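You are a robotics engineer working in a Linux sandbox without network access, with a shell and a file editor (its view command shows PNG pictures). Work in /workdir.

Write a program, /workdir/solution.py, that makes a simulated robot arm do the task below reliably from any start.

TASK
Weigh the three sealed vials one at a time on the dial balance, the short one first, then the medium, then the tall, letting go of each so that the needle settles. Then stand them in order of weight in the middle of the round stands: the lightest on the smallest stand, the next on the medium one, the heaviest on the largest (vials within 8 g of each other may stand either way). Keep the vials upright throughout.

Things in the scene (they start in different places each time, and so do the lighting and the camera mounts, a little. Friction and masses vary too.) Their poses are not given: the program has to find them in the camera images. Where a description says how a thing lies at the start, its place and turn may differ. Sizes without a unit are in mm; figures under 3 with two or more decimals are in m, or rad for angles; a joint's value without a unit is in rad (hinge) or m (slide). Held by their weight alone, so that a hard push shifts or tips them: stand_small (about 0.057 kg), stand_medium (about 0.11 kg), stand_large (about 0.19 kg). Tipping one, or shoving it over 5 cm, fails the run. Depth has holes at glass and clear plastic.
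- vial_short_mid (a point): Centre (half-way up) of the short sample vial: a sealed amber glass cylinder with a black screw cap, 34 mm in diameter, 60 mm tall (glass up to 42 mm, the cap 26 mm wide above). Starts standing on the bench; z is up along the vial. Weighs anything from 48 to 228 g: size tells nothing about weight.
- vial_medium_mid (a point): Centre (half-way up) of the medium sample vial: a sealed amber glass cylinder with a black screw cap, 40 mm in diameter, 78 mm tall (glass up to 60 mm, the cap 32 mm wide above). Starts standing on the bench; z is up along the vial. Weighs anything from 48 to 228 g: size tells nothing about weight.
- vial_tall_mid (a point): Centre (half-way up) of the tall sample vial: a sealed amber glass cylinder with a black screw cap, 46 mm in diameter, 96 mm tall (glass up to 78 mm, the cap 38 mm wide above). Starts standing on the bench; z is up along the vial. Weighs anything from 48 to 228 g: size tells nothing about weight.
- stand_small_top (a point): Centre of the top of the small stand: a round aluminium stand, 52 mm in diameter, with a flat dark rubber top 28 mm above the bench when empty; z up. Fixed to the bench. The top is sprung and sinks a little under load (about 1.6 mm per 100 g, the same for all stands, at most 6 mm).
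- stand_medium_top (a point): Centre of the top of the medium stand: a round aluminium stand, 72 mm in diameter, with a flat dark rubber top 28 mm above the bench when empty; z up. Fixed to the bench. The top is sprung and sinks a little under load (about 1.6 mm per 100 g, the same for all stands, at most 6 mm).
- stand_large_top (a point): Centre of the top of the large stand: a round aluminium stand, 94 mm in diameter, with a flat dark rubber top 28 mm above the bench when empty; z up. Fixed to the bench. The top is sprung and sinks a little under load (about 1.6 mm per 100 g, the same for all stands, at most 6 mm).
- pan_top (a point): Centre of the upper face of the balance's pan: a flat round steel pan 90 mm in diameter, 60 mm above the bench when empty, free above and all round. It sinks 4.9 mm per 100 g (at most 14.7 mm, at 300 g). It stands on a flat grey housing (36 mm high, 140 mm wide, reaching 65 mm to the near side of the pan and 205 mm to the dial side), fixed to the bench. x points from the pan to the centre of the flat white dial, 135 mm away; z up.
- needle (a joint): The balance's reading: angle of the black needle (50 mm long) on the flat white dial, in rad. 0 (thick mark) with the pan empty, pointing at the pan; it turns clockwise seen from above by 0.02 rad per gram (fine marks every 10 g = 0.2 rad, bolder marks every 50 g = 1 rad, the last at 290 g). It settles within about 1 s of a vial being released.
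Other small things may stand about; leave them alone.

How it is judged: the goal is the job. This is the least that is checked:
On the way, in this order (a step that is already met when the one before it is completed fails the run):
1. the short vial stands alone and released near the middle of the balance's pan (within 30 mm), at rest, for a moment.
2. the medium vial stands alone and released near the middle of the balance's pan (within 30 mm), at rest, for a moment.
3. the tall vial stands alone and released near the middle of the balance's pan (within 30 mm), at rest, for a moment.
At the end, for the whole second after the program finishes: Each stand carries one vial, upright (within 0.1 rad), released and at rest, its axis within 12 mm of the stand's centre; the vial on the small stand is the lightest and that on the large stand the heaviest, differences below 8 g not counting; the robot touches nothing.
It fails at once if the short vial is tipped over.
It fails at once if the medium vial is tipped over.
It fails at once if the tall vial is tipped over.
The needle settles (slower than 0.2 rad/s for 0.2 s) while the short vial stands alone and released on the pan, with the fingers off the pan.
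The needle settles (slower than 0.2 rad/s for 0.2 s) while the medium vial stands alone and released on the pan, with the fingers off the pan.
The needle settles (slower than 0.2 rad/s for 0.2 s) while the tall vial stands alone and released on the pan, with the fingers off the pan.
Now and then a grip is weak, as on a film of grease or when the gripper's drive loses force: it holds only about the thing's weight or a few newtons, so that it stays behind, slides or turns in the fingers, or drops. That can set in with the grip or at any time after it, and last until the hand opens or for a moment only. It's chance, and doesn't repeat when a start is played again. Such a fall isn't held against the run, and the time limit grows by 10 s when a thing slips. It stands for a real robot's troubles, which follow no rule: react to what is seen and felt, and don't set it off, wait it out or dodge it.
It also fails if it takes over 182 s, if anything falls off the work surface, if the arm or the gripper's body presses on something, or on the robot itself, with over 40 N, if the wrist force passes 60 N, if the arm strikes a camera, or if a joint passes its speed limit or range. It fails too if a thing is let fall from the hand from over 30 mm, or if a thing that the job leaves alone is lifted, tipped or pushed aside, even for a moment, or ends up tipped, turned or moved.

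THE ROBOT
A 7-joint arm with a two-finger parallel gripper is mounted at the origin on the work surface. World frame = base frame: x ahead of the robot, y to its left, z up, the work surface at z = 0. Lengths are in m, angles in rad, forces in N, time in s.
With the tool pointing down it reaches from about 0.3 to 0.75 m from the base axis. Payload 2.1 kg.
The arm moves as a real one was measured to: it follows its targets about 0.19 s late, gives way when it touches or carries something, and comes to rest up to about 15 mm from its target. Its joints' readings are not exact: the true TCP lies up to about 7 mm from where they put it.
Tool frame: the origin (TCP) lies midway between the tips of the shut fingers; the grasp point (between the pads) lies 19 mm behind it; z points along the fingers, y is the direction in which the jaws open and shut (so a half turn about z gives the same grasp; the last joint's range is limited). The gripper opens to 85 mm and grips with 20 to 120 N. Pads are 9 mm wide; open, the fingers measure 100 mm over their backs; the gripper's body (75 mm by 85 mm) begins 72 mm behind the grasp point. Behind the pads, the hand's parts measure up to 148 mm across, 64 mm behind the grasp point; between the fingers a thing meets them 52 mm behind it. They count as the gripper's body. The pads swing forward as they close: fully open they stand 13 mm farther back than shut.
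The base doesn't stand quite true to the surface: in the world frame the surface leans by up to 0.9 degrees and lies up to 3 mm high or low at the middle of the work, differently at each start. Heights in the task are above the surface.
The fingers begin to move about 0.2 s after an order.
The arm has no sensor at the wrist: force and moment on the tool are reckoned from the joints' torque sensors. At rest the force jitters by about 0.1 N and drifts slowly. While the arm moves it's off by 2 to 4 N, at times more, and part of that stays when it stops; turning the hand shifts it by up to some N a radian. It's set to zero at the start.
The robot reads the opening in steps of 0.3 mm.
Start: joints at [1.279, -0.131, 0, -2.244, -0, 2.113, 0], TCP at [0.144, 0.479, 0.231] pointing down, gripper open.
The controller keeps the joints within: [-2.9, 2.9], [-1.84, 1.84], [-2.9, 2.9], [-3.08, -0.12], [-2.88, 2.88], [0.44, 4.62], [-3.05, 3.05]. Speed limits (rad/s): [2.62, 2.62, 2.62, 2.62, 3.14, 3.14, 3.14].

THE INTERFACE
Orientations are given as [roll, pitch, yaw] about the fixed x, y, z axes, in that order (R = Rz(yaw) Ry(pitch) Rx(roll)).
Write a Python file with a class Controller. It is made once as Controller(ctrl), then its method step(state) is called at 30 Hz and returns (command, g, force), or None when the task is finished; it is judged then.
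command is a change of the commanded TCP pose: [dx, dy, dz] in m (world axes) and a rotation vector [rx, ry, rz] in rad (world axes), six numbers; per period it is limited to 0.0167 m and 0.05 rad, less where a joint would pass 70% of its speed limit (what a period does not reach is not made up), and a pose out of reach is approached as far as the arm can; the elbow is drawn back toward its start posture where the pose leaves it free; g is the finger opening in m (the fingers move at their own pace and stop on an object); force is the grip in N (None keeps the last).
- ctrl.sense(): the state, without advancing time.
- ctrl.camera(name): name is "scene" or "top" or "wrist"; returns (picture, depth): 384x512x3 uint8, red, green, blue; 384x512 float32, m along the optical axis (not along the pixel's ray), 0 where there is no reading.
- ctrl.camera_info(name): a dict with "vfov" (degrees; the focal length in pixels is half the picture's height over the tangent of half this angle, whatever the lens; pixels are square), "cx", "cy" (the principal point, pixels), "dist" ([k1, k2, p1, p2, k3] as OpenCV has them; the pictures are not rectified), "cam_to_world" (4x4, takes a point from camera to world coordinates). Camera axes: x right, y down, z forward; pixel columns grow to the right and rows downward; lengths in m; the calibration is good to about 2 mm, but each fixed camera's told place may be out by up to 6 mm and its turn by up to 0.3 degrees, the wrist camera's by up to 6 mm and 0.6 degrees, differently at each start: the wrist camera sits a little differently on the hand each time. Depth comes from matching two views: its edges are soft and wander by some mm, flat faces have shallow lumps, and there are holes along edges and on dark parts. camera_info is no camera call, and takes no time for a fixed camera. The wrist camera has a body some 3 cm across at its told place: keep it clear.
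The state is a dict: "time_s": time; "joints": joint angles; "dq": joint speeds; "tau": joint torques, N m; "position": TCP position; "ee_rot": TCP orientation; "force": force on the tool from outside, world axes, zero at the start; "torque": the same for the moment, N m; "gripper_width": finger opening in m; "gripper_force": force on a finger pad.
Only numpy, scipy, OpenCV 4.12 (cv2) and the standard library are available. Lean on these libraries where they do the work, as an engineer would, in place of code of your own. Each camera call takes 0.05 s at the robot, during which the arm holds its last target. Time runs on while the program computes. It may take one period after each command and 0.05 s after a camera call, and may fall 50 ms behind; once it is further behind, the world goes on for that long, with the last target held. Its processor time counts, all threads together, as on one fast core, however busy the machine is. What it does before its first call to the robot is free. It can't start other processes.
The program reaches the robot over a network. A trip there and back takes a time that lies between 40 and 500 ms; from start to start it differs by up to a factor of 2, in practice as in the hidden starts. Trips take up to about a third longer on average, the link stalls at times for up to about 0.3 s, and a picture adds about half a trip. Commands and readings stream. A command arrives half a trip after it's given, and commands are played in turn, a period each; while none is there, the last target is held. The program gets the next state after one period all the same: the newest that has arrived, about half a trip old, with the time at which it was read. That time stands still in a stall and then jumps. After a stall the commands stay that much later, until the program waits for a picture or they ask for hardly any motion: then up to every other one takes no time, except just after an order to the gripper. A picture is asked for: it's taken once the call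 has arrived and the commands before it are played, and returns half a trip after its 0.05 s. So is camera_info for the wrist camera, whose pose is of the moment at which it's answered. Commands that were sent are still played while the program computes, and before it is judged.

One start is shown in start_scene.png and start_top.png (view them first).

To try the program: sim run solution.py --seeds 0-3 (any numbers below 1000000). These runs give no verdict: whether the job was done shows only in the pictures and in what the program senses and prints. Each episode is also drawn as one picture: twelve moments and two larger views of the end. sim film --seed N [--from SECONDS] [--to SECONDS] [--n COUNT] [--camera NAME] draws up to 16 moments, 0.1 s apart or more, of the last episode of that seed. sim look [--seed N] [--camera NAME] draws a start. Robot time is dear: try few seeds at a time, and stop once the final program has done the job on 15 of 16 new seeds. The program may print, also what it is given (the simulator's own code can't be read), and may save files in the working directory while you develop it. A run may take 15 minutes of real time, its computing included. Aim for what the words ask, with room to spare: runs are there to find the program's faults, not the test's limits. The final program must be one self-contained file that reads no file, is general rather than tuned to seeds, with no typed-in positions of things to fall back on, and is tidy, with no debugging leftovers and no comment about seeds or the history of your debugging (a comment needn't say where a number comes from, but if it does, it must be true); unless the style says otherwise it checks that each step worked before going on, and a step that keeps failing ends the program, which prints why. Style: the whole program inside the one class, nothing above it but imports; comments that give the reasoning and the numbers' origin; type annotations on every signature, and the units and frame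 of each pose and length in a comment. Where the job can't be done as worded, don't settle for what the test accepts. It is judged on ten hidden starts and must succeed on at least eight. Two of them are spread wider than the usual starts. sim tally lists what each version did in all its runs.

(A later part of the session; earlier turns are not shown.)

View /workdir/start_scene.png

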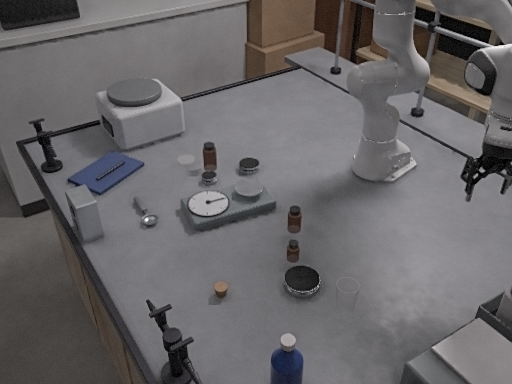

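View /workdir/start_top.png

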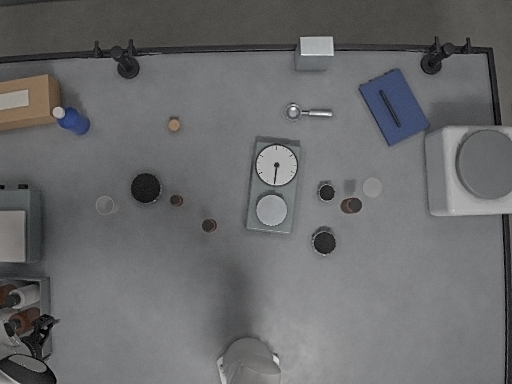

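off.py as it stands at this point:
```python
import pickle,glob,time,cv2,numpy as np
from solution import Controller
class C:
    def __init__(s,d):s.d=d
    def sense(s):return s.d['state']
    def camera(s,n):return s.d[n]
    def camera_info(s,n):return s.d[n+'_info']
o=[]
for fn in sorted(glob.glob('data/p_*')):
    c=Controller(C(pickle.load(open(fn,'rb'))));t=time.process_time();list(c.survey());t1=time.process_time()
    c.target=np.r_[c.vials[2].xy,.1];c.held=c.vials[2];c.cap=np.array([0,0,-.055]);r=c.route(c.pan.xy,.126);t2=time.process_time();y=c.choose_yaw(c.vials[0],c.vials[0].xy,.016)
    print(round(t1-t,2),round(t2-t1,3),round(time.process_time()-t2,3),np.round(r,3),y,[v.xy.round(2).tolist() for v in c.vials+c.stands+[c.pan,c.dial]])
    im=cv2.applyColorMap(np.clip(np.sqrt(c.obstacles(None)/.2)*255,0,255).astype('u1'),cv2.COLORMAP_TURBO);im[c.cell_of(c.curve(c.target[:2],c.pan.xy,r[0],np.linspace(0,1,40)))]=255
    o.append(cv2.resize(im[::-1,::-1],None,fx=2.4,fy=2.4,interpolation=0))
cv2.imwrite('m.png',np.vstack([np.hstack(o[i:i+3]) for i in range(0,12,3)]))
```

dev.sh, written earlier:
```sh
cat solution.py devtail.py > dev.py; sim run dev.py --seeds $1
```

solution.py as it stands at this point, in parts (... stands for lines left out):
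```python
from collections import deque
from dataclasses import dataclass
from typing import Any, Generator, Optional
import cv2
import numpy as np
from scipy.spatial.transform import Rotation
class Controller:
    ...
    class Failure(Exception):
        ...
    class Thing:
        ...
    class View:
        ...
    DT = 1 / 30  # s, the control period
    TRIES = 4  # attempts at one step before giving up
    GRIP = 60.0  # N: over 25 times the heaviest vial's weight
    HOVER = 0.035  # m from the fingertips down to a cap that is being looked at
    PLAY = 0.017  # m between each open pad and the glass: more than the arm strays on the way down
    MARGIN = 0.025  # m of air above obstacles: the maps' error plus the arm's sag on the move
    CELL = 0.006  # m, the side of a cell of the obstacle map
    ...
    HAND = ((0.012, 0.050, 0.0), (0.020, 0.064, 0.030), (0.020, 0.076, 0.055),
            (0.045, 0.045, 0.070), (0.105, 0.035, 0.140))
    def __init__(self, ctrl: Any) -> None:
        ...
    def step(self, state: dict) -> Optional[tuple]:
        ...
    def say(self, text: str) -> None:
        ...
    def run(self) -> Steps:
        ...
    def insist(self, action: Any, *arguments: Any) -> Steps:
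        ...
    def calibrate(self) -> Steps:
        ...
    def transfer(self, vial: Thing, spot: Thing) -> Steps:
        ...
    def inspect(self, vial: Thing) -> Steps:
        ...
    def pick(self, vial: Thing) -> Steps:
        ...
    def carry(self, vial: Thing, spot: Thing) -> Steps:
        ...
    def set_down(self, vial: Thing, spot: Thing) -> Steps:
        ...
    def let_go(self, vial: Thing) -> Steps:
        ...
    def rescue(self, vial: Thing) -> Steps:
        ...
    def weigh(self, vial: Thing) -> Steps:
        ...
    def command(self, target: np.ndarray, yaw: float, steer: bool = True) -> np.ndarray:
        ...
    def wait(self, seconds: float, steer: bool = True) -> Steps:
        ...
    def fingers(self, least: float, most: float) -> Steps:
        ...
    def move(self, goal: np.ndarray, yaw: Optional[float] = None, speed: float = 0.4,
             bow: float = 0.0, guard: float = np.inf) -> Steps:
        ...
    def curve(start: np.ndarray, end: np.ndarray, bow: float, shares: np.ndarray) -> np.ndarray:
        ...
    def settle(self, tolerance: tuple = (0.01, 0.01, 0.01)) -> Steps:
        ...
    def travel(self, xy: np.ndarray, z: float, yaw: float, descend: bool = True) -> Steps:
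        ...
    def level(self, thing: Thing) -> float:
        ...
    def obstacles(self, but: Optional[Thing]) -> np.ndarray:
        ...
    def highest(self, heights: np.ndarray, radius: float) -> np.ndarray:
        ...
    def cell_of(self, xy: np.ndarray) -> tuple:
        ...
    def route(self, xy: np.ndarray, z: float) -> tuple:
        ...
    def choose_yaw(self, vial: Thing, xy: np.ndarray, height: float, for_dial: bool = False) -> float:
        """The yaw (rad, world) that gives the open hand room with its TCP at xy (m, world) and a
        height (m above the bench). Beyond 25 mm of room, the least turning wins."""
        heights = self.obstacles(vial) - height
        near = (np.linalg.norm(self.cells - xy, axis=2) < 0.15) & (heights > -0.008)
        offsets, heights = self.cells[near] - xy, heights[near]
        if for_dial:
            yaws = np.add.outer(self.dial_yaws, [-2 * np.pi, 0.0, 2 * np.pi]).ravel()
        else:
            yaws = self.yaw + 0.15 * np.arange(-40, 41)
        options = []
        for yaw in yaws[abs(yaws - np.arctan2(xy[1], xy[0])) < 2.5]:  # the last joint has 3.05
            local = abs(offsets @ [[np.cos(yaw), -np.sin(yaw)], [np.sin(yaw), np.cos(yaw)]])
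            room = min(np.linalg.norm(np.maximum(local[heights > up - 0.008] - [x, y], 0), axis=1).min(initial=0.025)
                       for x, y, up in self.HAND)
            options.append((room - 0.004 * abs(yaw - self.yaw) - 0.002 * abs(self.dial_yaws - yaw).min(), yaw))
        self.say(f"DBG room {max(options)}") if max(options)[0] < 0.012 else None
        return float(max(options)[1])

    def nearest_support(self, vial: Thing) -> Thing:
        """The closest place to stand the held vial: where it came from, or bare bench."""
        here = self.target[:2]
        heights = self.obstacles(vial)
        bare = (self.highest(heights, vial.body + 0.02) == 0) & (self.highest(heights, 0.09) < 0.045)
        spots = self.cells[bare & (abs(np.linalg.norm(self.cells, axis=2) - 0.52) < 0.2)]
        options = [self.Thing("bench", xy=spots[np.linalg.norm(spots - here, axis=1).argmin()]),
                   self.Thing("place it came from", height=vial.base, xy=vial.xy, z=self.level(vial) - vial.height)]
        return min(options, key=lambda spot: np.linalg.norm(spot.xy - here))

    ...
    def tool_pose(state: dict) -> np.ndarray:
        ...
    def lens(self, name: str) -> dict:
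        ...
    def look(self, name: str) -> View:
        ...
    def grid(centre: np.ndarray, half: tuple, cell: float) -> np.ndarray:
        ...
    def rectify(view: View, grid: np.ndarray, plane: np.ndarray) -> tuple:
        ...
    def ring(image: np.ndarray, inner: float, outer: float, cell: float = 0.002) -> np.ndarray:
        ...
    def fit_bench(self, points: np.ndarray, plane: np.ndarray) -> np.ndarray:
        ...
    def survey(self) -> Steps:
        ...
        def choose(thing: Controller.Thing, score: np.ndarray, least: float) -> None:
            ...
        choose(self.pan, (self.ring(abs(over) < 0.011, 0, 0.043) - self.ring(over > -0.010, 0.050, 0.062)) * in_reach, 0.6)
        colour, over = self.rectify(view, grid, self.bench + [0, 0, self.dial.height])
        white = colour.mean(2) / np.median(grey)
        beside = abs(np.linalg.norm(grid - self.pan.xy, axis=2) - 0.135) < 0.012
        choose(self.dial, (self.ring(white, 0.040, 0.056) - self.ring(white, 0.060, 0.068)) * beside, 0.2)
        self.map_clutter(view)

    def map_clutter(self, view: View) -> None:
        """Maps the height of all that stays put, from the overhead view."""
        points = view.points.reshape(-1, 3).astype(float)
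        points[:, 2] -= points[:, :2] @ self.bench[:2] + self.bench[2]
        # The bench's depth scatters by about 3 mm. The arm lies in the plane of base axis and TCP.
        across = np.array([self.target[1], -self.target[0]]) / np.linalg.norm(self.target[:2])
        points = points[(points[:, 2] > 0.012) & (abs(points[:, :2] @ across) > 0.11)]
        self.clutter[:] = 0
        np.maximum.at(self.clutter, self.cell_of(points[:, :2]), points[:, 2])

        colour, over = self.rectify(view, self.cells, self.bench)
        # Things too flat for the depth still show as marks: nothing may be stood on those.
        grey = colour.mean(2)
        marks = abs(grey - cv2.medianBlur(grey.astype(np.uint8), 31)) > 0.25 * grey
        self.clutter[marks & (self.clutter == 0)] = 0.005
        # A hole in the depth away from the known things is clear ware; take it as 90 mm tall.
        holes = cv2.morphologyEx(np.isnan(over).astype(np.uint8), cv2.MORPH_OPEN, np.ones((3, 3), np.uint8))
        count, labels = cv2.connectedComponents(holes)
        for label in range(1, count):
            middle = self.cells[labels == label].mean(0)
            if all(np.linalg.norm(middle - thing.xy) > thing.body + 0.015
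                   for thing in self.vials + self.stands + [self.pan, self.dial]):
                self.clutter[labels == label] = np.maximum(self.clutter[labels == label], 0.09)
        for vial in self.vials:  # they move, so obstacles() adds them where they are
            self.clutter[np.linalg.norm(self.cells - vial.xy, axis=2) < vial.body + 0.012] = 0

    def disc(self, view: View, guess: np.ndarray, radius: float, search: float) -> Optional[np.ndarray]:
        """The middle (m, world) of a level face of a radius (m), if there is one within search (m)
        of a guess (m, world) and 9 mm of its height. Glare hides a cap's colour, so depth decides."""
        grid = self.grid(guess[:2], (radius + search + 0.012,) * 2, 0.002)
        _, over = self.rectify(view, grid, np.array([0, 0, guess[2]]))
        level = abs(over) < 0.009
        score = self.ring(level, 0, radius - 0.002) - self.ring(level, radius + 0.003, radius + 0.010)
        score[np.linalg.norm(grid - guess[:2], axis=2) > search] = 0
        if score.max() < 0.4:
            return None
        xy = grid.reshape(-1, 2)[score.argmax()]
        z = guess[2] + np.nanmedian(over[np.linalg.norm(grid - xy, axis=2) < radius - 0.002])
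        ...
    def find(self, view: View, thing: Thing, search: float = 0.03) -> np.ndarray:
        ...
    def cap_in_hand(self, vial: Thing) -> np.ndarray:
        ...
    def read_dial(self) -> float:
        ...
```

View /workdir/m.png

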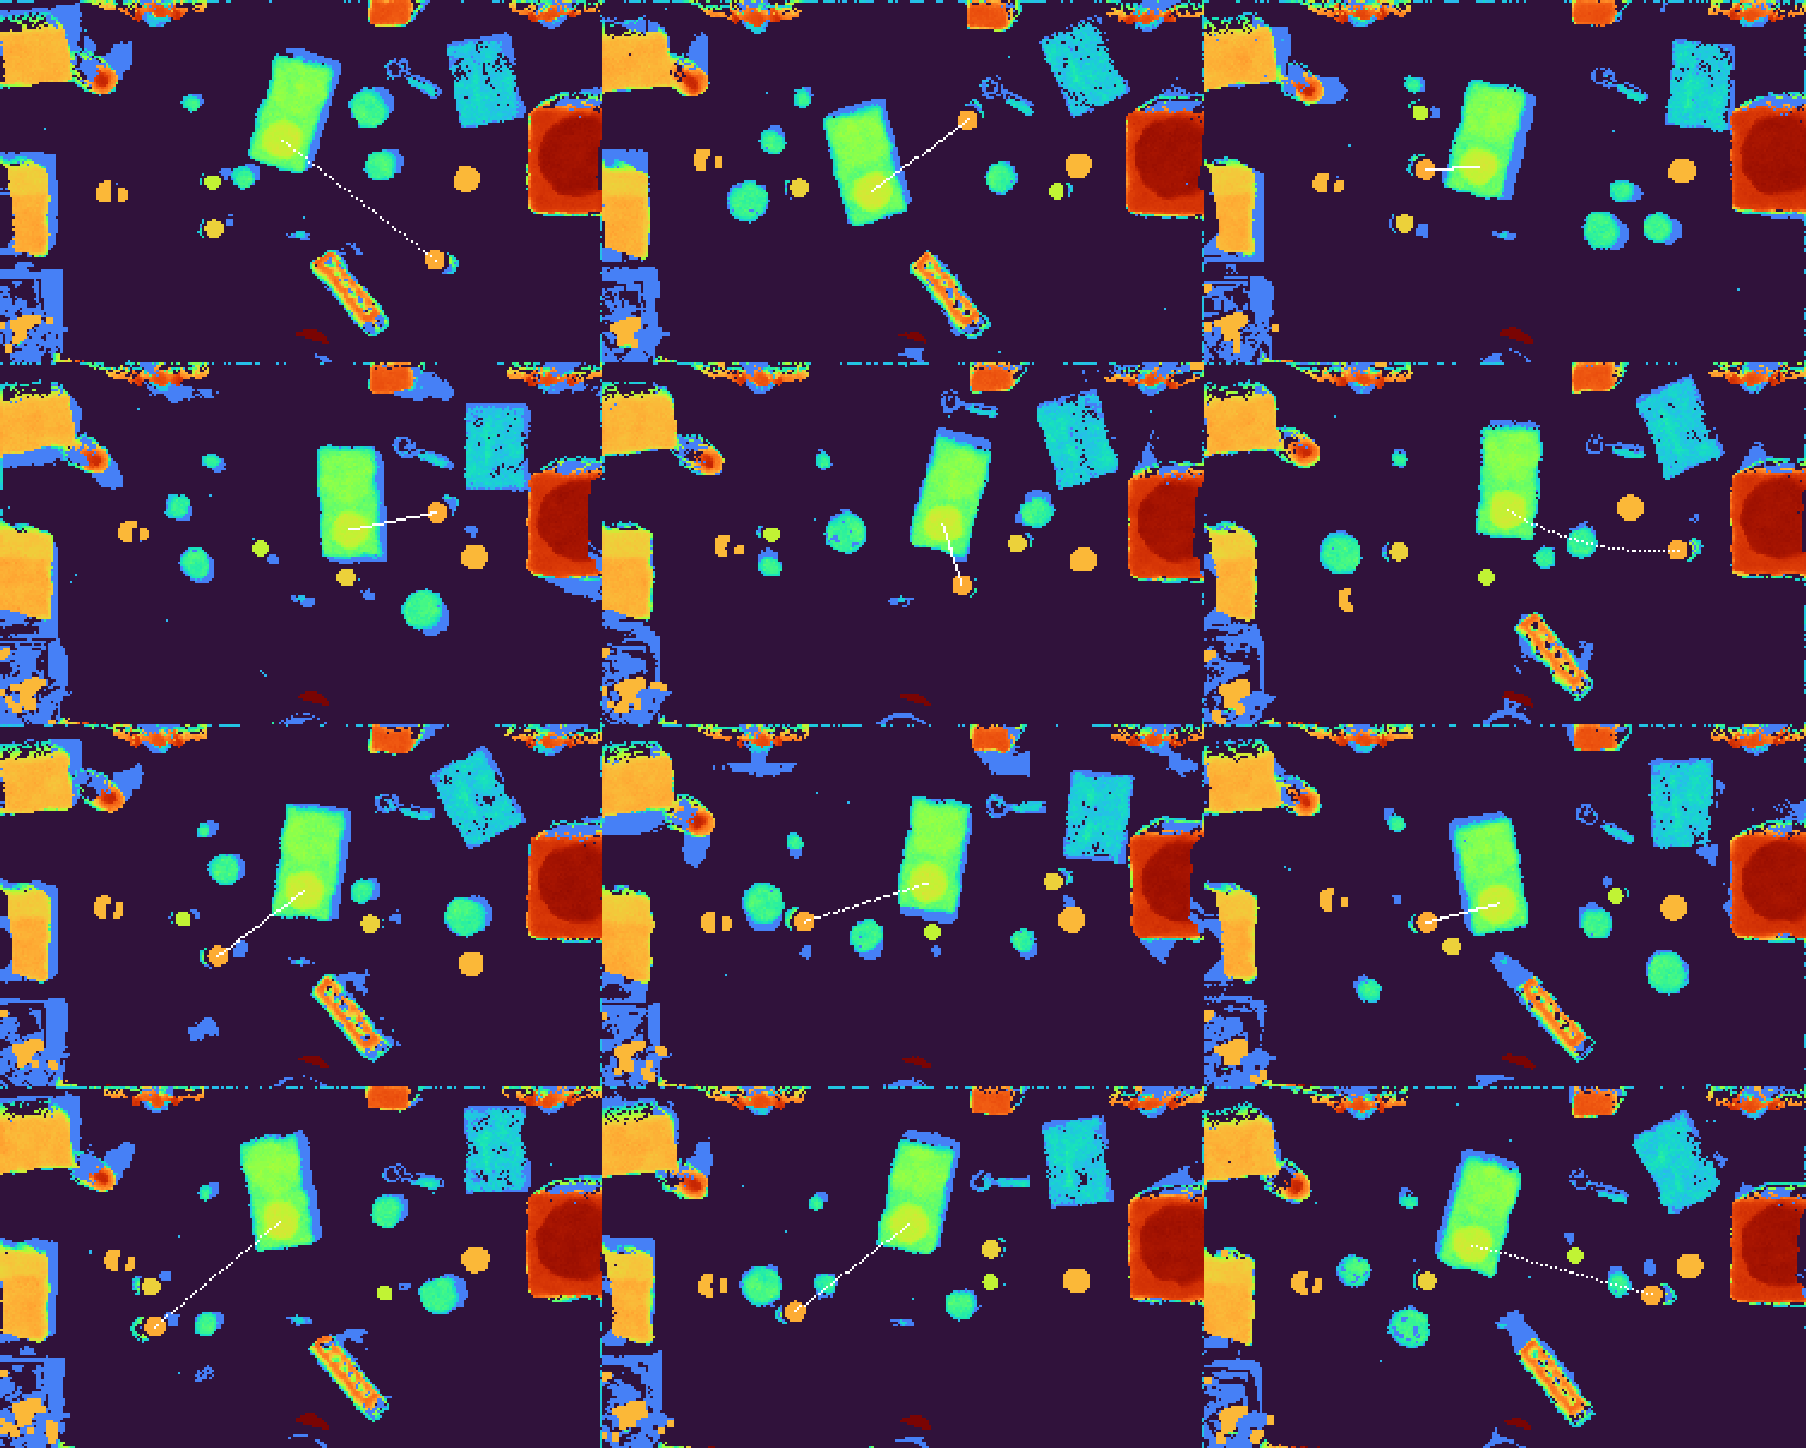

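```bash
cd /workdir; python3 - <<'E'
s=open('solution.py').read()
a=s.index('    def map_clutter');b=s.index('    def disc(')
s=s[:a]+'''    def map_clutter(self, view: View) -> None:
        """Maps the height of all that stays put, from the overhead view."""
        colour, over = self.rectify(view, self.cells, self.bench)
        camera = view.pose[:3, 3]  # m, world

        def crossing(height: Any) -> np.ndarray:
            """Where (m, world xy) the ray to each cell passes a height (m above the bench)."""
            return camera[:2] + (self.cells - camera[:2]) * (1 - height / camera[2])

        def outline(things: list) -> np.ndarray:
            """The cells that things hide, with 9 mm more for the depth's soft edges."""
            return np.any([np.linalg.norm(crossing(height) - thing.xy, axis=2) < thing.body + 0.009
                           for thing in things for height in np.linspace(0, thing.height, 3)], axis=0)

        # Vials move, so they are left out here and obstacles() adds them where they are.
        known = outline(self.vials + self.stands)
        heights = np.where(known, 0, np.nan_to_num(over)).astype(np.float32)
        xy = crossing(heights[..., None])
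        # The bench's depth scatters by about 3 mm. The arm lies in the plane of base axis and TCP.
        across = np.array([self.target[1], -self.target[0]]) / np.linalg.norm(self.target[:2])
        solid = (heights > 0.012) & (cv2.blur(heights, (3, 3)) > 0.008) & (abs(xy @ across) > 0.11)
        # Things too flat for the depth still show as marks: nothing may be stood on those.
        grey = colour.mean(2)
        self.clutter[:] = 0.005 * ((abs(grey - cv2.medianBlur(grey.astype(np.uint8), 31)) > 0.25 * grey) & ~known)
        np.maximum.at(self.clutter, self.cell_of(xy[solid]), heights[solid])
        for stand in self.stands:
            self.clutter[np.linalg.norm(self.cells - stand.xy, axis=2) < stand.body + 0.003] = stand.height
        # Any other sizeable hole in the depth is clear ware; it is taken to be 90 mm tall.
        holes = (np.isnan(over) & ~known & ~outline([self.pan, self.dial])).astype(np.uint8)
        holes = cv2.morphologyEx(holes, cv2.MORPH_OPEN, np.ones((3, 3), np.uint8))
        self.clutter = np.maximum(self.clutter, 0.09 * self.highest(holes, 0.012), dtype=np.float32)

'''+s[b:]
open('solution.py','w').write(s)
E
python3 off.py
```

View /workdir/m.png

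```text
0.61 0.016 0.005 [0.    0.129] 1.1289984339840564 [[0.5, 0.22], [0.38, 0.22], [0.3, -0.33], [0.51, 0.15], [0.54, -0.2], [0.68, -0.17], [0.6, 0.05], [0.73, 0.01]]
[  0.0 s] DBG room (np.float64(-0.002558002016465422), np.float64(1.279001008232711))
0.58 0.02 0.006 [0.    0.132] 1.279001008232711 [[0.48, -0.38], [0.48, 0.26], [0.65, -0.16], [0.6, 0.32], [0.51, -0.24], [0.45, 0.39], [0.48, 0.08], [0.6, 0.11]]
0.73 0.023 0.007 [0.   0.14] 0.8290048750811037 [[0.67, 0.21], [0.4, 0.25], [0.53, 0.2], [0.48, -0.29], [0.38, -0.38], [0.38, -0.24], [0.54, 0.07], [0.67, 0.03]]
0.74 0.022 0.006 [0.    0.137] 1.278962551542167 [[0.49, 0.1], [0.42, -0.11], [0.58, -0.34], [0.59, 0.31], [0.45, 0.26], [0.33, -0.3], [0.53, -0.12], [0.67, -0.11]]
[  0.0 s] DBG room (np.float64(0.004833815898266214), np.float64(2.3290047151212594))
0.78 0.022 0.009 [0.    0.141] 2.3290047151212594 [[0.52, 0.33], [0.5, -0.28], [0.4, -0.15], [0.44, 0.33], [0.58, -0.33], [0.53, 0.14], [0.55, -0.1], [0.68, -0.13]]
0.8 0.024 0.007 [0.035 0.142] 1.279000106541302 [[0.42, 0.05], [0.48, 0.27], [0.48, -0.43], [0.46, -0.1], [0.5, -0.19], [0.48, 0.41], [0.58, -0.01], [0.72, -0.01]]
0.66 0.013 0.006 [0.    0.133] 1.2790049738175324 [[0.47, 0.3], [0.45, -0.17], [0.37, 0.21], [0.54, -0.15], [0.59, 0.19], [0.47, -0.41], [0.54, -0.01], [0.67, -0.03]]
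0.83 0.022 0.008 [0.    0.131] 0.22899895687060634 [[0.43, -0.07], [0.56, -0.37], [0.46, 0.25], [0.41, -0.3], [0.42, 0.09], [0.5, 0.35], [0.56, -0.06], [0.69, -0.08]]
0.75 0.016 0.007 [0.    0.135] -0.22100514984684483 [[0.52, -0.27], [0.4, 0.13], [0.46, 0.2], [0.29, 0.34], [0.46, -0.23], [0.33, -0.4], [0.5, 0.02], [0.63, 0.04]]
0.91 0.025 0.006 [0.    0.129] 1.279007260498859 [[0.44, -0.21], [0.45, 0.38], [0.35, 0.37], [0.36, 0.24], [0.64, -0.21], [0.43, -0.34], [0.62, 0.05], [0.75, 0.07]]
0.67 0.022 0.008 [0.    0.139] -0.3709980149034169 [[0.46, -0.22], [0.55, -0.22], [0.39, 0.27], [0.46, 0.19], [0.41, -0.14], [0.46, 0.35], [0.61, -0.01], [0.74, -0.04]]
0.82 0.016 0.004 [0.    0.132] 1.2789915180641145 [[0.53, -0.17], [0.47, 0.2], [0.43, -0.37], [0.46, -0.28], [0.49, 0.37], [0.35, 0.24], [0.56, 0.08], [0.69, 0.05]]
```

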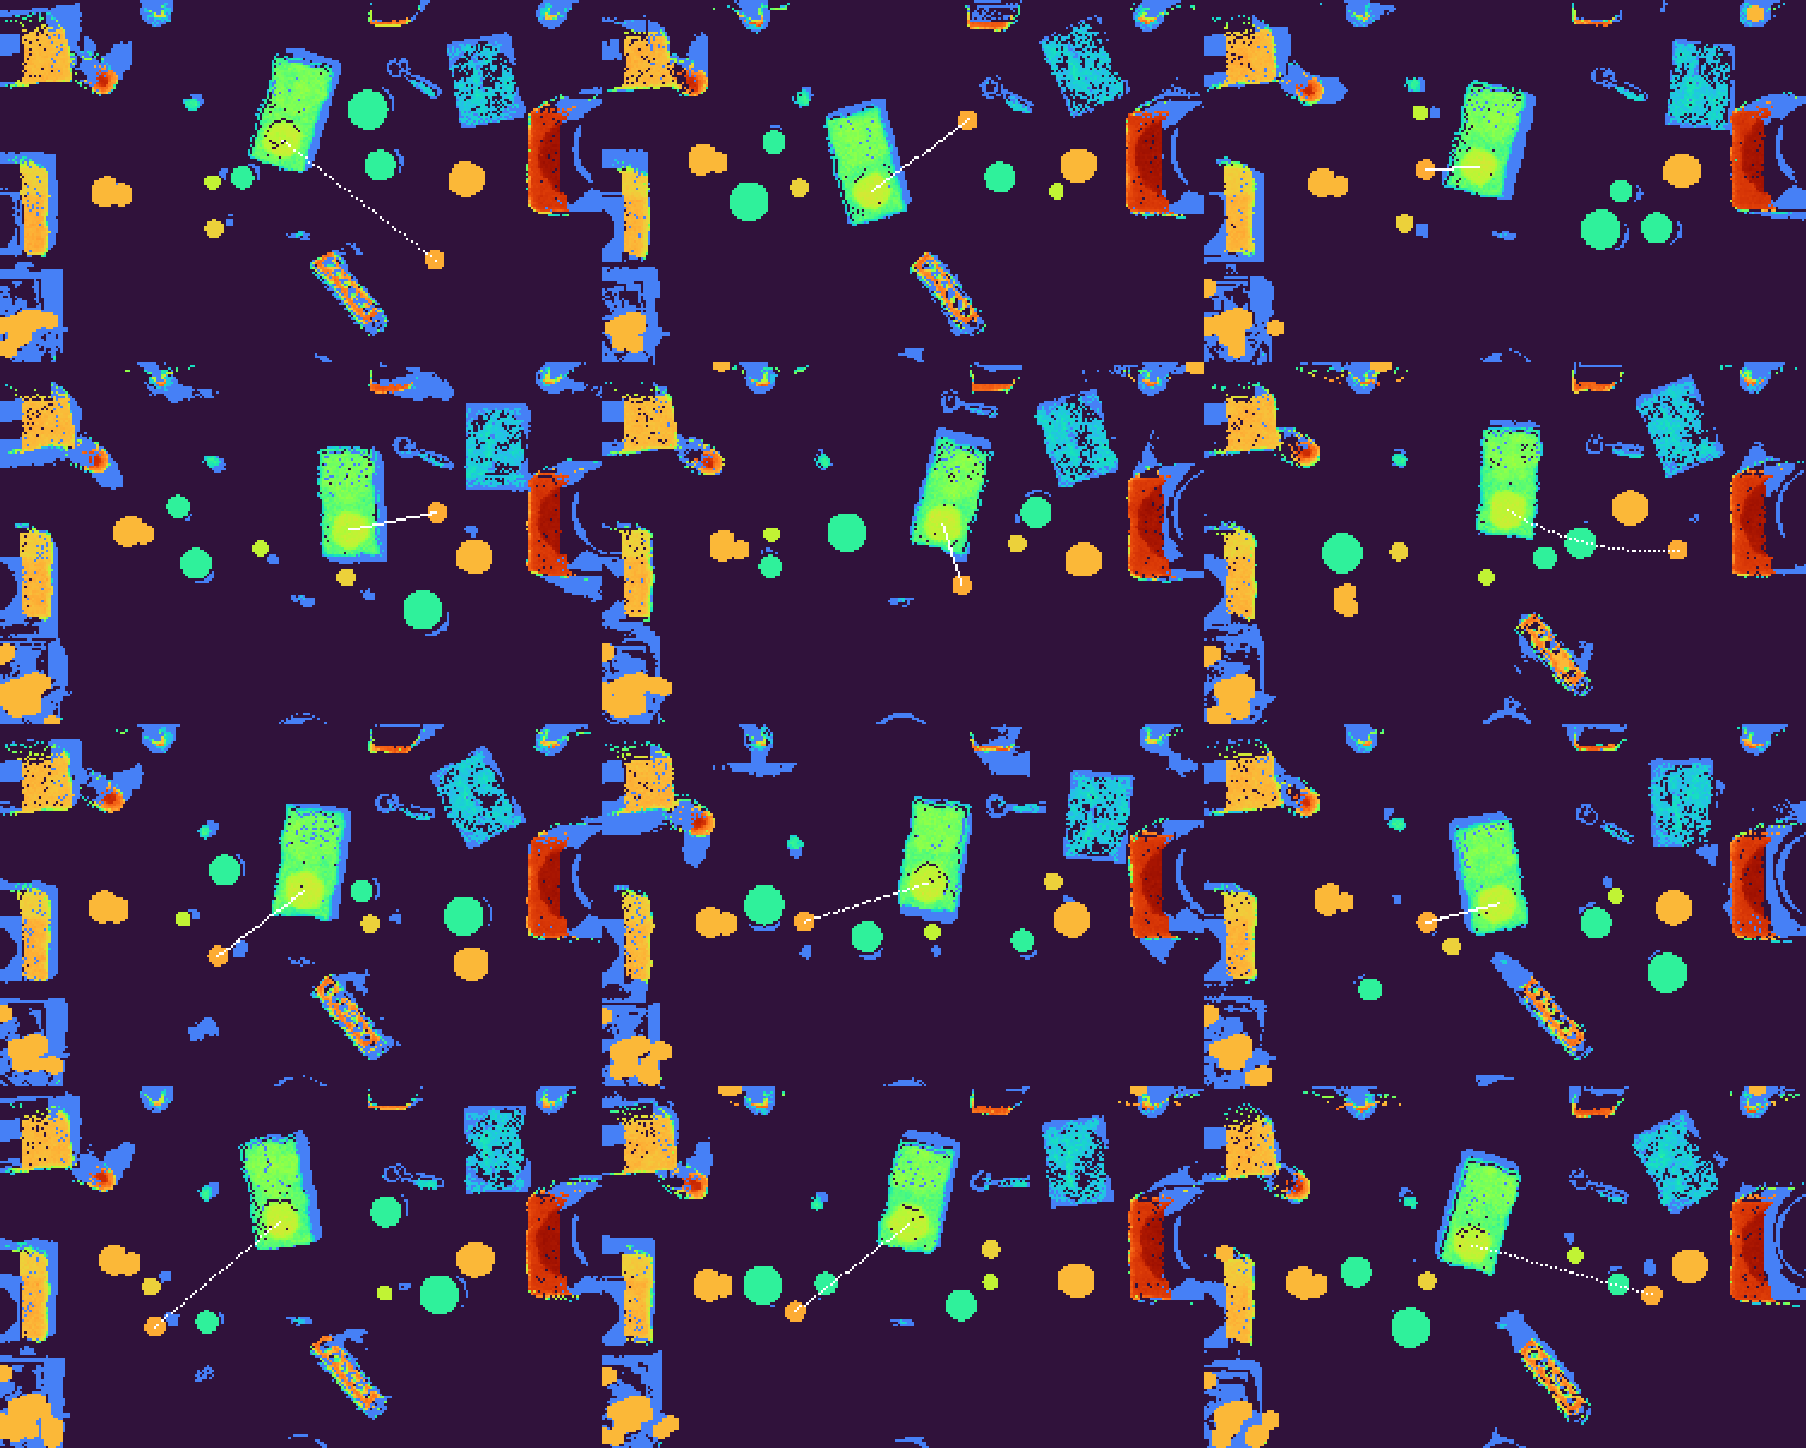

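```bash
cd /workdir; python3 - <<'E'
s=open('solution.py').read()
a=s.index('            room = min(np.linalg');b=s.index('    def nearest_support')
s=s[:a]+'''            cost = 0.004 * abs(yaw - self.yaw) + 0.002 * abs(self.dial_yaws - yaw).min()
            rooms = []
            for x, y, up in self.HAND:
                outside = local[heights > up - 0.008] - [x, y]  # m, tool; both negative inside the box
                room = np.linalg.norm(np.maximum(outside, 0), axis=1) + np.minimum(outside.max(1), 0)
                cost += (0.03 - room.min(initial=0.03)) ** 2 / 0.02
                rooms.append(round(room.min(initial=0.03)*1e3))  # DBG
            options.append((cost, yaw, rooms))
        self.say(f"DBG room {min(options)[2]}") if min(min(options)[2]) < 15 else None
        return float(min(options)[1])

'''+s[b:]
s=s.replace("Beyond 25 mm of room, the least turning wins.","With 30 mm of room or more, the least turning wins.")
open('solution.py','w').write(s)
E
python3 off.py | cut -c1-70; time sh dev.sh 1-4
```

```text
0.75 0.021 0.009 [0.    0.129] 2.1789984339840562 [[0.5, 0.22], [0.38,
[  0.0 s] DBG room [28, 20, 20, -5, 30]
0.76 0.02 0.01 [0.    0.132] -0.6709989917672889 [[0.48, -0.38], [0.48
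0.75 0.02 0.009 [0.   0.14] 0.6790048750811036 [[0.67, 0.21], [0.4, 0.
0.72 0.021 0.008 [0.    0.137] 1.278962551542167 [[0.49, 0.1], [0.42, 
[  0.0 s] DBG room [19, 30, 30, 14, 30]
0.72 0.019 0.01 [0.    0.141] 2.3290047151212594 [[0.52, 0.33], [0.5, 
0.79 0.021 0.01 [0.035 0.142] 1.279000106541302 [[0.42, 0.05], [0.48, 
0.81 0.023 0.009 [0.    0.133] 1.2790049738175324 [[0.47, 0.3], [0.45,
0.8 0.025 0.009 [0.    0.131] 0.22899895687060634 [[0.43, -0.07], [0.5
0.82 0.028 0.013 [0.    0.135] -0.22100514984684483 [[0.52, -0.27], [0
0.8 0.026 0.009 [0.    0.129] 1.279007260498859 [[0.44, -0.21], [0.45,
0.82 0.026 0.01 [0.    0.139] -0.3709980149034169 [[0.46, -0.22], [0.5
0.84 0.023 0.008 [0.    0.132] 1.2789915180641145 [[0.53, -0.17], [0.4
seed 1: ran (108.12 s, 0.72 s of it while the program computed)
  peaks (forces smoothed over 0.04 s; joint_speed as a share of its limit): {'wrist_N': 6.41, 'joint_speed': 0.53}
  printed:
    [  6.6 s] DBG mount [1.66429161 4.34281621] lift 0.001805932930131379
    [  6.6 s] DBG room [28, 20, 20, -5, 30]
    [ 10.8 s] DBG grasp short vial [ 0.8  0.5 -0.2] yaw -0.69
    [ 12.1 s] DBG held w 31.5 f 61.5 cap [ -1.9  -0.  -44.1]
    [ 16.9 s] DBG above pan [2.3 0.7 1.4] cap [ -2.1  -0.  -44. ]
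    [ 17.9 s] DBG release [-0.2 -0.1 -2.1] dF 1.0
    [ 19.8 s] The short vial is on the pan, 2.1 mm from the aim.
    [ 20.2 s] The short vial weighs 143 g. DBG 142.7 sunk 146
    [ 22.0 s] DBG grasp short vial [0.5 0.6 1.5] yaw -1.52
    [ 23.3 s] DBG held w 31.2 f 61.0 cap [ -2.3   0.  -41.7]
    [ 23.3 s] DBG room [28, 20, 20, -5, 30]
    [ 28.3 s] DBG above bench [3.  0.6 3. ] cap [ -2.2   0.  -41.6]
    [ 29.3 s] DBG release [1.1 0.2 3.9] dF 4.6
    [ 31.2 s] The short vial is on the bench, 1.8 mm from the aim.
    [ 36.5 s] DBG grasp medium vial [-0.6  0.6  1.5] yaw -0.77
    [ 37.8 s] DBG held w 37.9 f 62.3 cap [ -4.    0.  -53.2]
    [ 41.7 s] DBG above pan [ 0.1 -0.   0.5] cap [ -4.1  -0.  -53.1]
    [ 42.5 s] DBG release [ 1.6  0.2 -2.1] dF 0.9
    [ 44.4 s] The medium vial is on the pan, 3.3 mm from the aim.
    [ 44.9 s] The medium vial weighs 129 g. DBG 128.8 sunk 137
    [ 46.7 s] DBG grasp medium vial [ 0.5 -0.2  2.1] yaw -1.52
    [ 48.0 s] DBG held w 37.9 f 62.7 cap [ -3.9  -0.  -52.3]
    [ 51.1 s] DBG above bench [2.3 0.  2. ] cap [ -3.4   0.  -52.2]
    [ 52.4 s] DBG release [1.8 0.1 0.1] dF 4.8
    [ 54.3 s] The medium vial is on the bench, 4.2 mm from the aim.
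    [ 58.8 s] DBG grasp tall vial [-2.2  0.6  1.8] yaw -1.52
    [ 60.1 s] DBG held w 43.9 f 64.1 cap [ -2.8  -0.  -50.5]
    [ 64.3 s] DBG above pan [-0.2  0.4  2.9] cap [ -2.7  -0.  -50.5]
    [ 65.1 s] DBG release [ 1.2  0.3 -1.9] dF 2.4
    [ 66.9 s] The tall vial is on the pan, 3.5 mm from the aim.
    [ 67.4 s] The tall vial weighs 57 g. DBG 57.0 sunk 68
    [ 69.3 s] DBG grasp tall vial [0.6 0.1 2.1] yaw -1.52
    [ 70.6 s] DBG held w 43.9 f 63.8 cap [ -2.7  -0.  -52.3]
    [ 75.3 s] DBG above small stand [ 1.3 -0.2  2.9] cap [ -2.6  -0.  -52.1]
    [ 76.2 s] DBG release [-0.1 -1.  -1.7] dF 2.1
    [ 78.0 s] The tall vial is on the small stand, 3.5 mm from the aim.
    [ 81.6 s] DBG grasp medium vial [0.6 0.8 3. ] yaw -1.52
    [ 82.9 s] DBG held w 37.9 f 63.2 cap [ -1.9   0.  -51.1]
    [ 88.5 s] DBG above medium stand [-0.1  0.9  0.7] cap [ -2.1   0.  -51. ]
    [ 89.5 s] DBG release [-0.6  0.6 -1.8] dF 2.5
    [ 91.4 s] The medium vial is on the medium stand, 2.3 mm from the aim.
    [ 91.4 s] DBG room [26, 18, 18, -7, 30]
    [ 95.4 s] DBG grasp short vial [-0.1 -0.4 -1.4] yaw -0.77
    [ 96.7 s] DBG held w 31.5 f 61.6 cap [ -1.7  -0.  -45.5]
    [103.5 s] DBG above large stand [ 2.1 -2.2  2.5] cap [ -2.3   0.  -45.5]
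    [104.7 s] DBG release [-0.1 -0.6 -1.8] dF 1.7
    [106.5 s] The short vial is on the large stand, 2.2 mm from the aim.
    [106.5 s] Done.
    saved 0.48_-0.38
seed 2: ran (116.97 s, 0.57 s of it while the program computed)
  peaks (forces smoothed over 0.04 s; joint_speed as a share of its limit): {'wrist_N': 7.84, 'joint_speed': 0.49}
  printed:
    [  6.9 s] DBG mount [ 4.00166739 -1.14827992] lift -0.007257116736370748
    [ 10.6 s] DBG grasp short vial [ 0.8 -0.2  0.9] yaw -0.43
    [ 11.9 s] DBG held w 31.5 f 61.5 cap [ -3.7   0.  -42.3]
    [ 16.8 s] DBG above pan [1.1 0.1 0.3] cap [ -3.6   0.  -42.3]
    [ 17.7 s] DBG release [ 0.6 -0.1 -2.1] dF 0.7
    [ 19.8 s] The short vial is on the pan, 2.9 mm from the aim.
    [ 20.4 s] The short vial weighs 203 g. DBG 202.1 sunk 207
    [ 22.2 s] DBG grasp short vial [-0.5 -0.8  3.9] yaw -2.04
    [ 23.6 s] DBG held w 31.2 f 61.1 cap [ -2.3   0.  -39.8]
    [ 27.3 s] DBG above bench [-0.1 -0.5  1.8] cap [ -2.3   0.  -39.5]
    [ 28.0 s] DBG release [2.5 0.4 1.8] dF 1.9
    [ 30.0 s] The short vial is on the bench, 2.3 mm from the aim.
    [ 35.9 s] DBG grasp medium vial [-1.2  0.  -1.2] yaw -1.89
    [ 37.3 s] DBG held w 38.2 f 62.0 cap [ -2.4   0.  -56.1]
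    [ 41.7 s] DBG above pan [0.3 0.1 0.5] cap [ -2.4   0.  -56.2]
    [ 42.7 s] DBG release [ 3.5  0.7 -2.1] dF 3.3
    [ 44.7 s] The medium vial is on the pan, 3.6 mm from the aim.
    [ 45.4 s] The medium vial weighs 124 g. DBG 123.8 sunk 129
    [ 47.3 s] DBG grasp medium vial [ 2.8 -0.1  2.2] yaw -2.04
    [ 48.6 s] DBG held w 38.2 f 63.2 cap [ -1.4   0.  -53.2]
    [ 53.1 s] DBG above bench [1.6 0.5 0.5] cap [ -0.9   0.  -53. ]
    [ 54.0 s] DBG release [3.1 1.4 1.4] dF 5.5
    [ 56.0 s] The medium vial is on the bench, 3.4 mm from the aim.
    [ 59.9 s] DBG grasp tall vial [2.5 0.6 0.7] yaw -1.89
    [ 61.2 s] DBG held w 43.9 f 63.5 cap [  1.5   0.  -53.6]
    [ 65.2 s] DBG above pan [ 0.5  0.2 -0.7] cap [  1.7   0.  -53.6]
    [ 66.1 s] DBG release [ 2.4  0.  -2. ] dF 0.3
    [ 68.0 s] The tall vial is on the pan, 3.1 mm from the aim.
    [ 68.7 s] The tall vial weighs 208 g. DBG 206.9 sunk 208
    [ 70.7 s] DBG grasp tall vial [ 1.2 -0.4  1.6] yaw -2.04
    [ 72.1 s] DBG held w 43.9 f 64.6 cap [ -1.8   0.  -52.6]
    [ 77.6 s] DBG above large stand [ 0.6 -3.   0.9] cap [ -1.6   0.  -52.6]
    [ 78.7 s] DBG release [-0.5  1.2 -1.9] dF 1.5
    [ 80.7 s] The tall vial is on the large stand, 2.1 mm from the aim.
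    [ 85.5 s] DBG grasp medium vial [-0.7 -0.1  0.1] yaw -1.89
    [ 86.9 s] DBG held w 38.2 f 61.9 cap [ -0.4   0.  -54.5]
    [ 94.5 s] DBG above small stand [ 0.5 -0.3  3. ] cap [ -0.    0.  -54.4]
    [ 95.3 s] DBG release [-0.2  0.1 -1.6] dF 2.4
    [ 97.3 s] The medium vial is on the small stand, 1.8 mm from the aim.
    [103.1 s] DBG grasp short vial [ 0.7  0.3 -2.3] yaw -2.19
    [104.5 s] DBG held w 31.5 f 61.9 cap [  0.1   0.  -46.3]
    [112.3 s] DBG above medium stand [0.7 1.8 2.7] cap [  0.1   0.  -46.4]
    [113.2 s] DBG release [ 1.2  0.4 -1.7] dF 3.2
    [115.3 s] The short vial is on the medium stand, 1.0 mm from the aim.
    [115.3 s] Done.
    saved 0.67_0.21
seed 3: ran (115.46 s, 0.86 s of it while the program computed)
  peaks (forces smoothed over 0.04 s; joint_speed as a share of its limit): {'wrist_N': 7.95, 'joint_speed': 0.62}
  printed:
    [  7.6 s] DBG mount [-0.65244663  0.46293962] lift -0.005241791909502419
    [ 12.0 s] DBG grasp short vial [-0.3  0.2  1.1] yaw -1.52
    [ 13.3 s] DBG held w 31.5 f 61.6 cap [ -2.   -0.  -44.1]
    [ 17.3 s] DBG above pan [-0.5  0.9  1.8] cap [ -1.8  -0.  -44.1]
    [ 18.2 s] DBG release [ 3.2 -0.4 -1.7] dF 2.1
    [ 20.1 s] The short vial is on the pan, 3.0 mm from the aim.
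    [ 20.8 s] The short vial weighs 87 g. DBG 87.8 sunk 90
    [ 22.6 s] DBG grasp short vial [-0.4 -0.2  3.3] yaw -1.74
    [ 23.9 s] DBG held w 31.2 f 62.2 cap [ -2.8  -0.  -40.2]
    [ 28.4 s] DBG above bench [ 1.3 -0.4 -0.2] cap [ -2.3   0.  -40.2]
    [ 29.3 s] DBG release [ 3.1 -0.1  1.6] dF 4.5
    [ 31.3 s] The short vial is on the bench, 3.1 mm from the aim.
    [ 36.5 s] DBG grasp medium vial [0.3 0.  4. ] yaw -0.24
    [ 37.9 s] DBG held w 37.9 f 62.0 cap [ -0.   -0.  -54.3]
    [ 42.4 s] DBG above pan [-0.1  0.3  1. ] cap [ -0.    0.  -54.2]
    [ 43.3 s] DBG release [ 3.5 -0.8 -1.9] dF 2.1
    [ 45.2 s] The medium vial is on the pan, 4.4 mm from the aim.
    [ 45.9 s] The medium vial weighs 195 g. DBG 194.9 sunk 196
    [ 47.8 s] DBG grasp medium vial [1.7 0.1 1.7] yaw -1.74
    [ 49.2 s] DBG held w 37.9 f 62.9 cap [ -3.4  -0.  -52.4]
    [ 53.8 s] DBG above bench [-0.2  0.5  2.7] cap [ -3.3   0.  -52.7]
    [ 54.6 s] DBG release [0.5 0.6 0.7] dF 7.7
    [ 56.6 s] The medium vial is on the bench, 1.6 mm from the aim.
    [ 61.1 s] DBG grasp tall vial [1.3 0.1 3.4] yaw -0.24
    [ 62.4 s] DBG held w 43.5 f 63.9 cap [ -3.9  -0.  -49.3]
    [ 67.1 s] DBG above pan [ 0.1 -1.   1.1] cap [ -3.9  -0.  -49.4]
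    [ 68.0 s] DBG release [ 1.8 -2.1 -2. ] dF 1.3
    [ 70.0 s] The tall vial is on the pan, 5.8 mm from the aim.
    [ 70.6 s] Trouble: the needle is still moving.
    [ 71.3 s] The tall vial weighs 166 g. DBG 166.2 sunk 169
    [ 73.8 s] DBG grasp tall vial [ 2.5 -0.8  4. ] yaw -1.74
    [ 75.1 s] DBG held w 43.9 f 63.9 cap [ -3.5  -0.  -53.2]
    [ 79.8 s] DBG above medium stand [2.2 0.1 1.1] cap [ -3.6  -0.  -53.2]
    [ 81.0 s] DBG release [ 0.1 -0.1 -1.9] dF 2.0
    [ 83.0 s] The tall vial is on the medium stand, 3.8 mm from the aim.
    [ 88.2 s] DBG grasp medium vial [ 0.9 -0.8  0. ] yaw -0.24
    [ 89.5 s] DBG held w 37.9 f 61.9 cap [ -4.   -0.  -54.8]
    [ 94.9 s] DBG above large stand [0.4 0.3 3.1] cap [ -4.3  -0.  -54.5]
    [ 95.8 s] DBG release [-0.3 -0.  -2.6] dF 1.6
    [ 98.1 s] The medium vial is on the large stand, 2.3 mm from the aim.
    [103.5 s] DBG grasp short vial [-0.9  0.1 -1.6] yaw -0.24
    [104.8 s] DBG held w 31.5 f 61.6 cap [ -2.3  -0.  -46.3]
    [110.4 s] DBG above small stand [ 2.2 -0.9  0.8] cap [ -2.2  -0.  -46.2]
    [111.8 s] DBG release [-0.5 -0.3 -1.5] dF 2.6
    [113.7 s] The short vial is on the small stand, 3.0 mm from the aim.
    [113.7 s] Done.
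    saved 0.49_0.10
seed 4: ran (120.47 s, 0.55 s of it while the program computed)
  peaks (forces smoothed over 0.04 s; joint_speed as a share of its limit): {'wrist_N': 10.86, 'joint_speed': 0.62}
  printed:
    [  7.4 s] DBG mount [-1.67422955  0.20412885] lift -0.007202897870029389
    [  7.4 s] DBG room [23, 30, 30, 11, 30]
    [ 11.8 s] DBG grasp short vial [ 0.8 -1.   1.2] yaw -0.73
    [ 13.2 s] DBG held w 31.5 f 61.6 cap [ -2.6   0.  -41.7]
    [ 18.0 s] DBG above pan [2.7 0.4 0.4] cap [ -3.    0.  -41.8]
    [ 19.0 s] DBG release [ 2.1  1.1 -2. ] dF 1.9
    [ 20.9 s] The short vial is on the pan, 1.6 mm from the aim.
    [ 21.5 s] The short vial weighs 83 g. DBG 83.7 sunk 95
    [ 23.4 s] DBG grasp short vial [-0.9 -0.7  3.2] yaw -2.07
    [ 24.7 s] DBG held w 31.5 f 61.4 cap [ -2.2   0.  -40.1]
    [ 29.2 s] DBG above bench [ 2.4 -1.1  2. ] cap [ -2.3   0.  -40.2]
    [ 30.1 s] DBG release [2.7 1.  1.2] dF 2.2
    [ 32.0 s] The short vial is on the bench, 3.4 mm from the aim.
    [ 37.6 s] DBG grasp medium vial [-1.3 -0.2  1. ] yaw -0.87
    [ 39.1 s] DBG held w 38.2 f 36.6 cap [ -2.1   0.  -53.5]
    [ 43.9 s] DBG above pan [ 0.9 -0.6 -1.2] cap [ -2.    0.  -53.4]
    [ 44.8 s] DBG release [ 3.  -1.2 -2.1] dF 1.7
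    [ 46.7 s] The medium vial is on the pan, 3.9 mm from the aim.
    [ 47.3 s] The medium vial weighs 170 g. DBG 171.7 sunk 179
    [ 49.3 s] DBG grasp medium vial [ 1.4 -0.6  1.8] yaw -2.07
    [ 50.7 s] DBG held w 38.2 f 62.7 cap [ -2.6   0.  -52.5]
    [ 55.1 s] DBG above bench [ 2.  -1.  -0.3] cap [ -2.7   0.  -52.3]
    [ 55.8 s] DBG release [ 1.6 -0.9  0.7] dF 2.7
    [ 57.8 s] The medium vial is on the bench, 3.3 mm from the aim.
    [ 61.8 s] DBG grasp tall vial [-0.7  1.9  0.2] yaw -1.02
    [ 63.1 s] DBG held w 44.2 f 62.8 cap [ -2.3  -0.  -54.8]
    [ 67.1 s] DBG above pan [-0.4  0.4  0.6] cap [ -2.3  -0.  -54.7]
    [ 68.0 s] DBG release [ 4.  -1.  -1.8] dF 1.2
    [ 69.9 s] The tall vial is on the pan, 4.3 mm from the aim.
    [ 70.5 s] The tall vial weighs 185 g. DBG 184.7 sunk 196
    [ 72.5 s] DBG grasp tall vial [1.8 0.5 1.1] yaw -2.07
    [ 74.0 s] DBG held w 44.2 f 63.3 cap [ -2.2   0.  -52.9]
    [ 78.7 s] DBG above large stand [-2.2 -0.7  2.9] cap [ -2.3   0.  -53. ]
    [ 79.5 s] DBG release [ 0.6  0.  -1.5] dF 2.7
    [ 81.6 s] The tall vial is on the large stand, 2.9 mm from the aim.
    [ 86.5 s] DBG grasp medium vial [-1.6  0.8 -0.8] yaw -1.02
    [ 87.9 s] DBG held w 38.5 f 61.8 cap [ -1.3  -0.  -55.5]
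    [ 92.6 s] DBG above medium stand [-0.6  0.7  2.9] cap [ -1.5  -0.  -55.5]
    [ 93.4 s] DBG release [ 0.   0.  -2.6] dF 0.6
    [ 95.4 s] The medium vial is on the medium stand, 2.2 mm from the aim.
    [101.0 s] DBG grasp short vial [-1.4 -0.1  0.6] yaw -0.87
    [101.8 s] Trouble: the grip on the short vial gave way DBG 0.033165 18.993076980113983.
    [101.9 s] DBG rescue to place it came from [0.52772606 0.33076155] cap [-0.00171077 -0.         -0.04249348]
    [103.6 s] DBG above place it came from [ 1.3  1.2 -2.9] cap [ -1.7   0.  -42.5]
    [105.1 s] DBG release [-4.  -2.6 -1.7] dF 2.6
    [110.0 s] DBG grasp short vial [1.  0.8 0.2] yaw -0.87
    [111.3 s] DBG held w 31.8 f 61.6 cap [ -2.6   0.  -44.7]
    [115.7 s] DBG above small stand [-0.4 -0.9  1.4] cap [ -2.7   0.  -44.6]
    [116.7 s] DBG release [ 0.6 -0.2 -1.9] dF 1.3
    [118.7 s] The short vial is on the small stand, 3.1 mm from the aim.
    [118.7 s] Done.
    saved 0.52_0.33
seed 1 drawn, picture: /workdir/pics/film_18_1.png
seed 2 drawn, picture: /workdir/pics/film_18_2.png
seed 3 drawn, picture: /workdir/pics/film_18_3.png
seed 4 drawn, picture: /workdir/pics/film_18_4.png
4 run

real	3m37.732s
user	0m0.044s
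sys	0m0.017s
```

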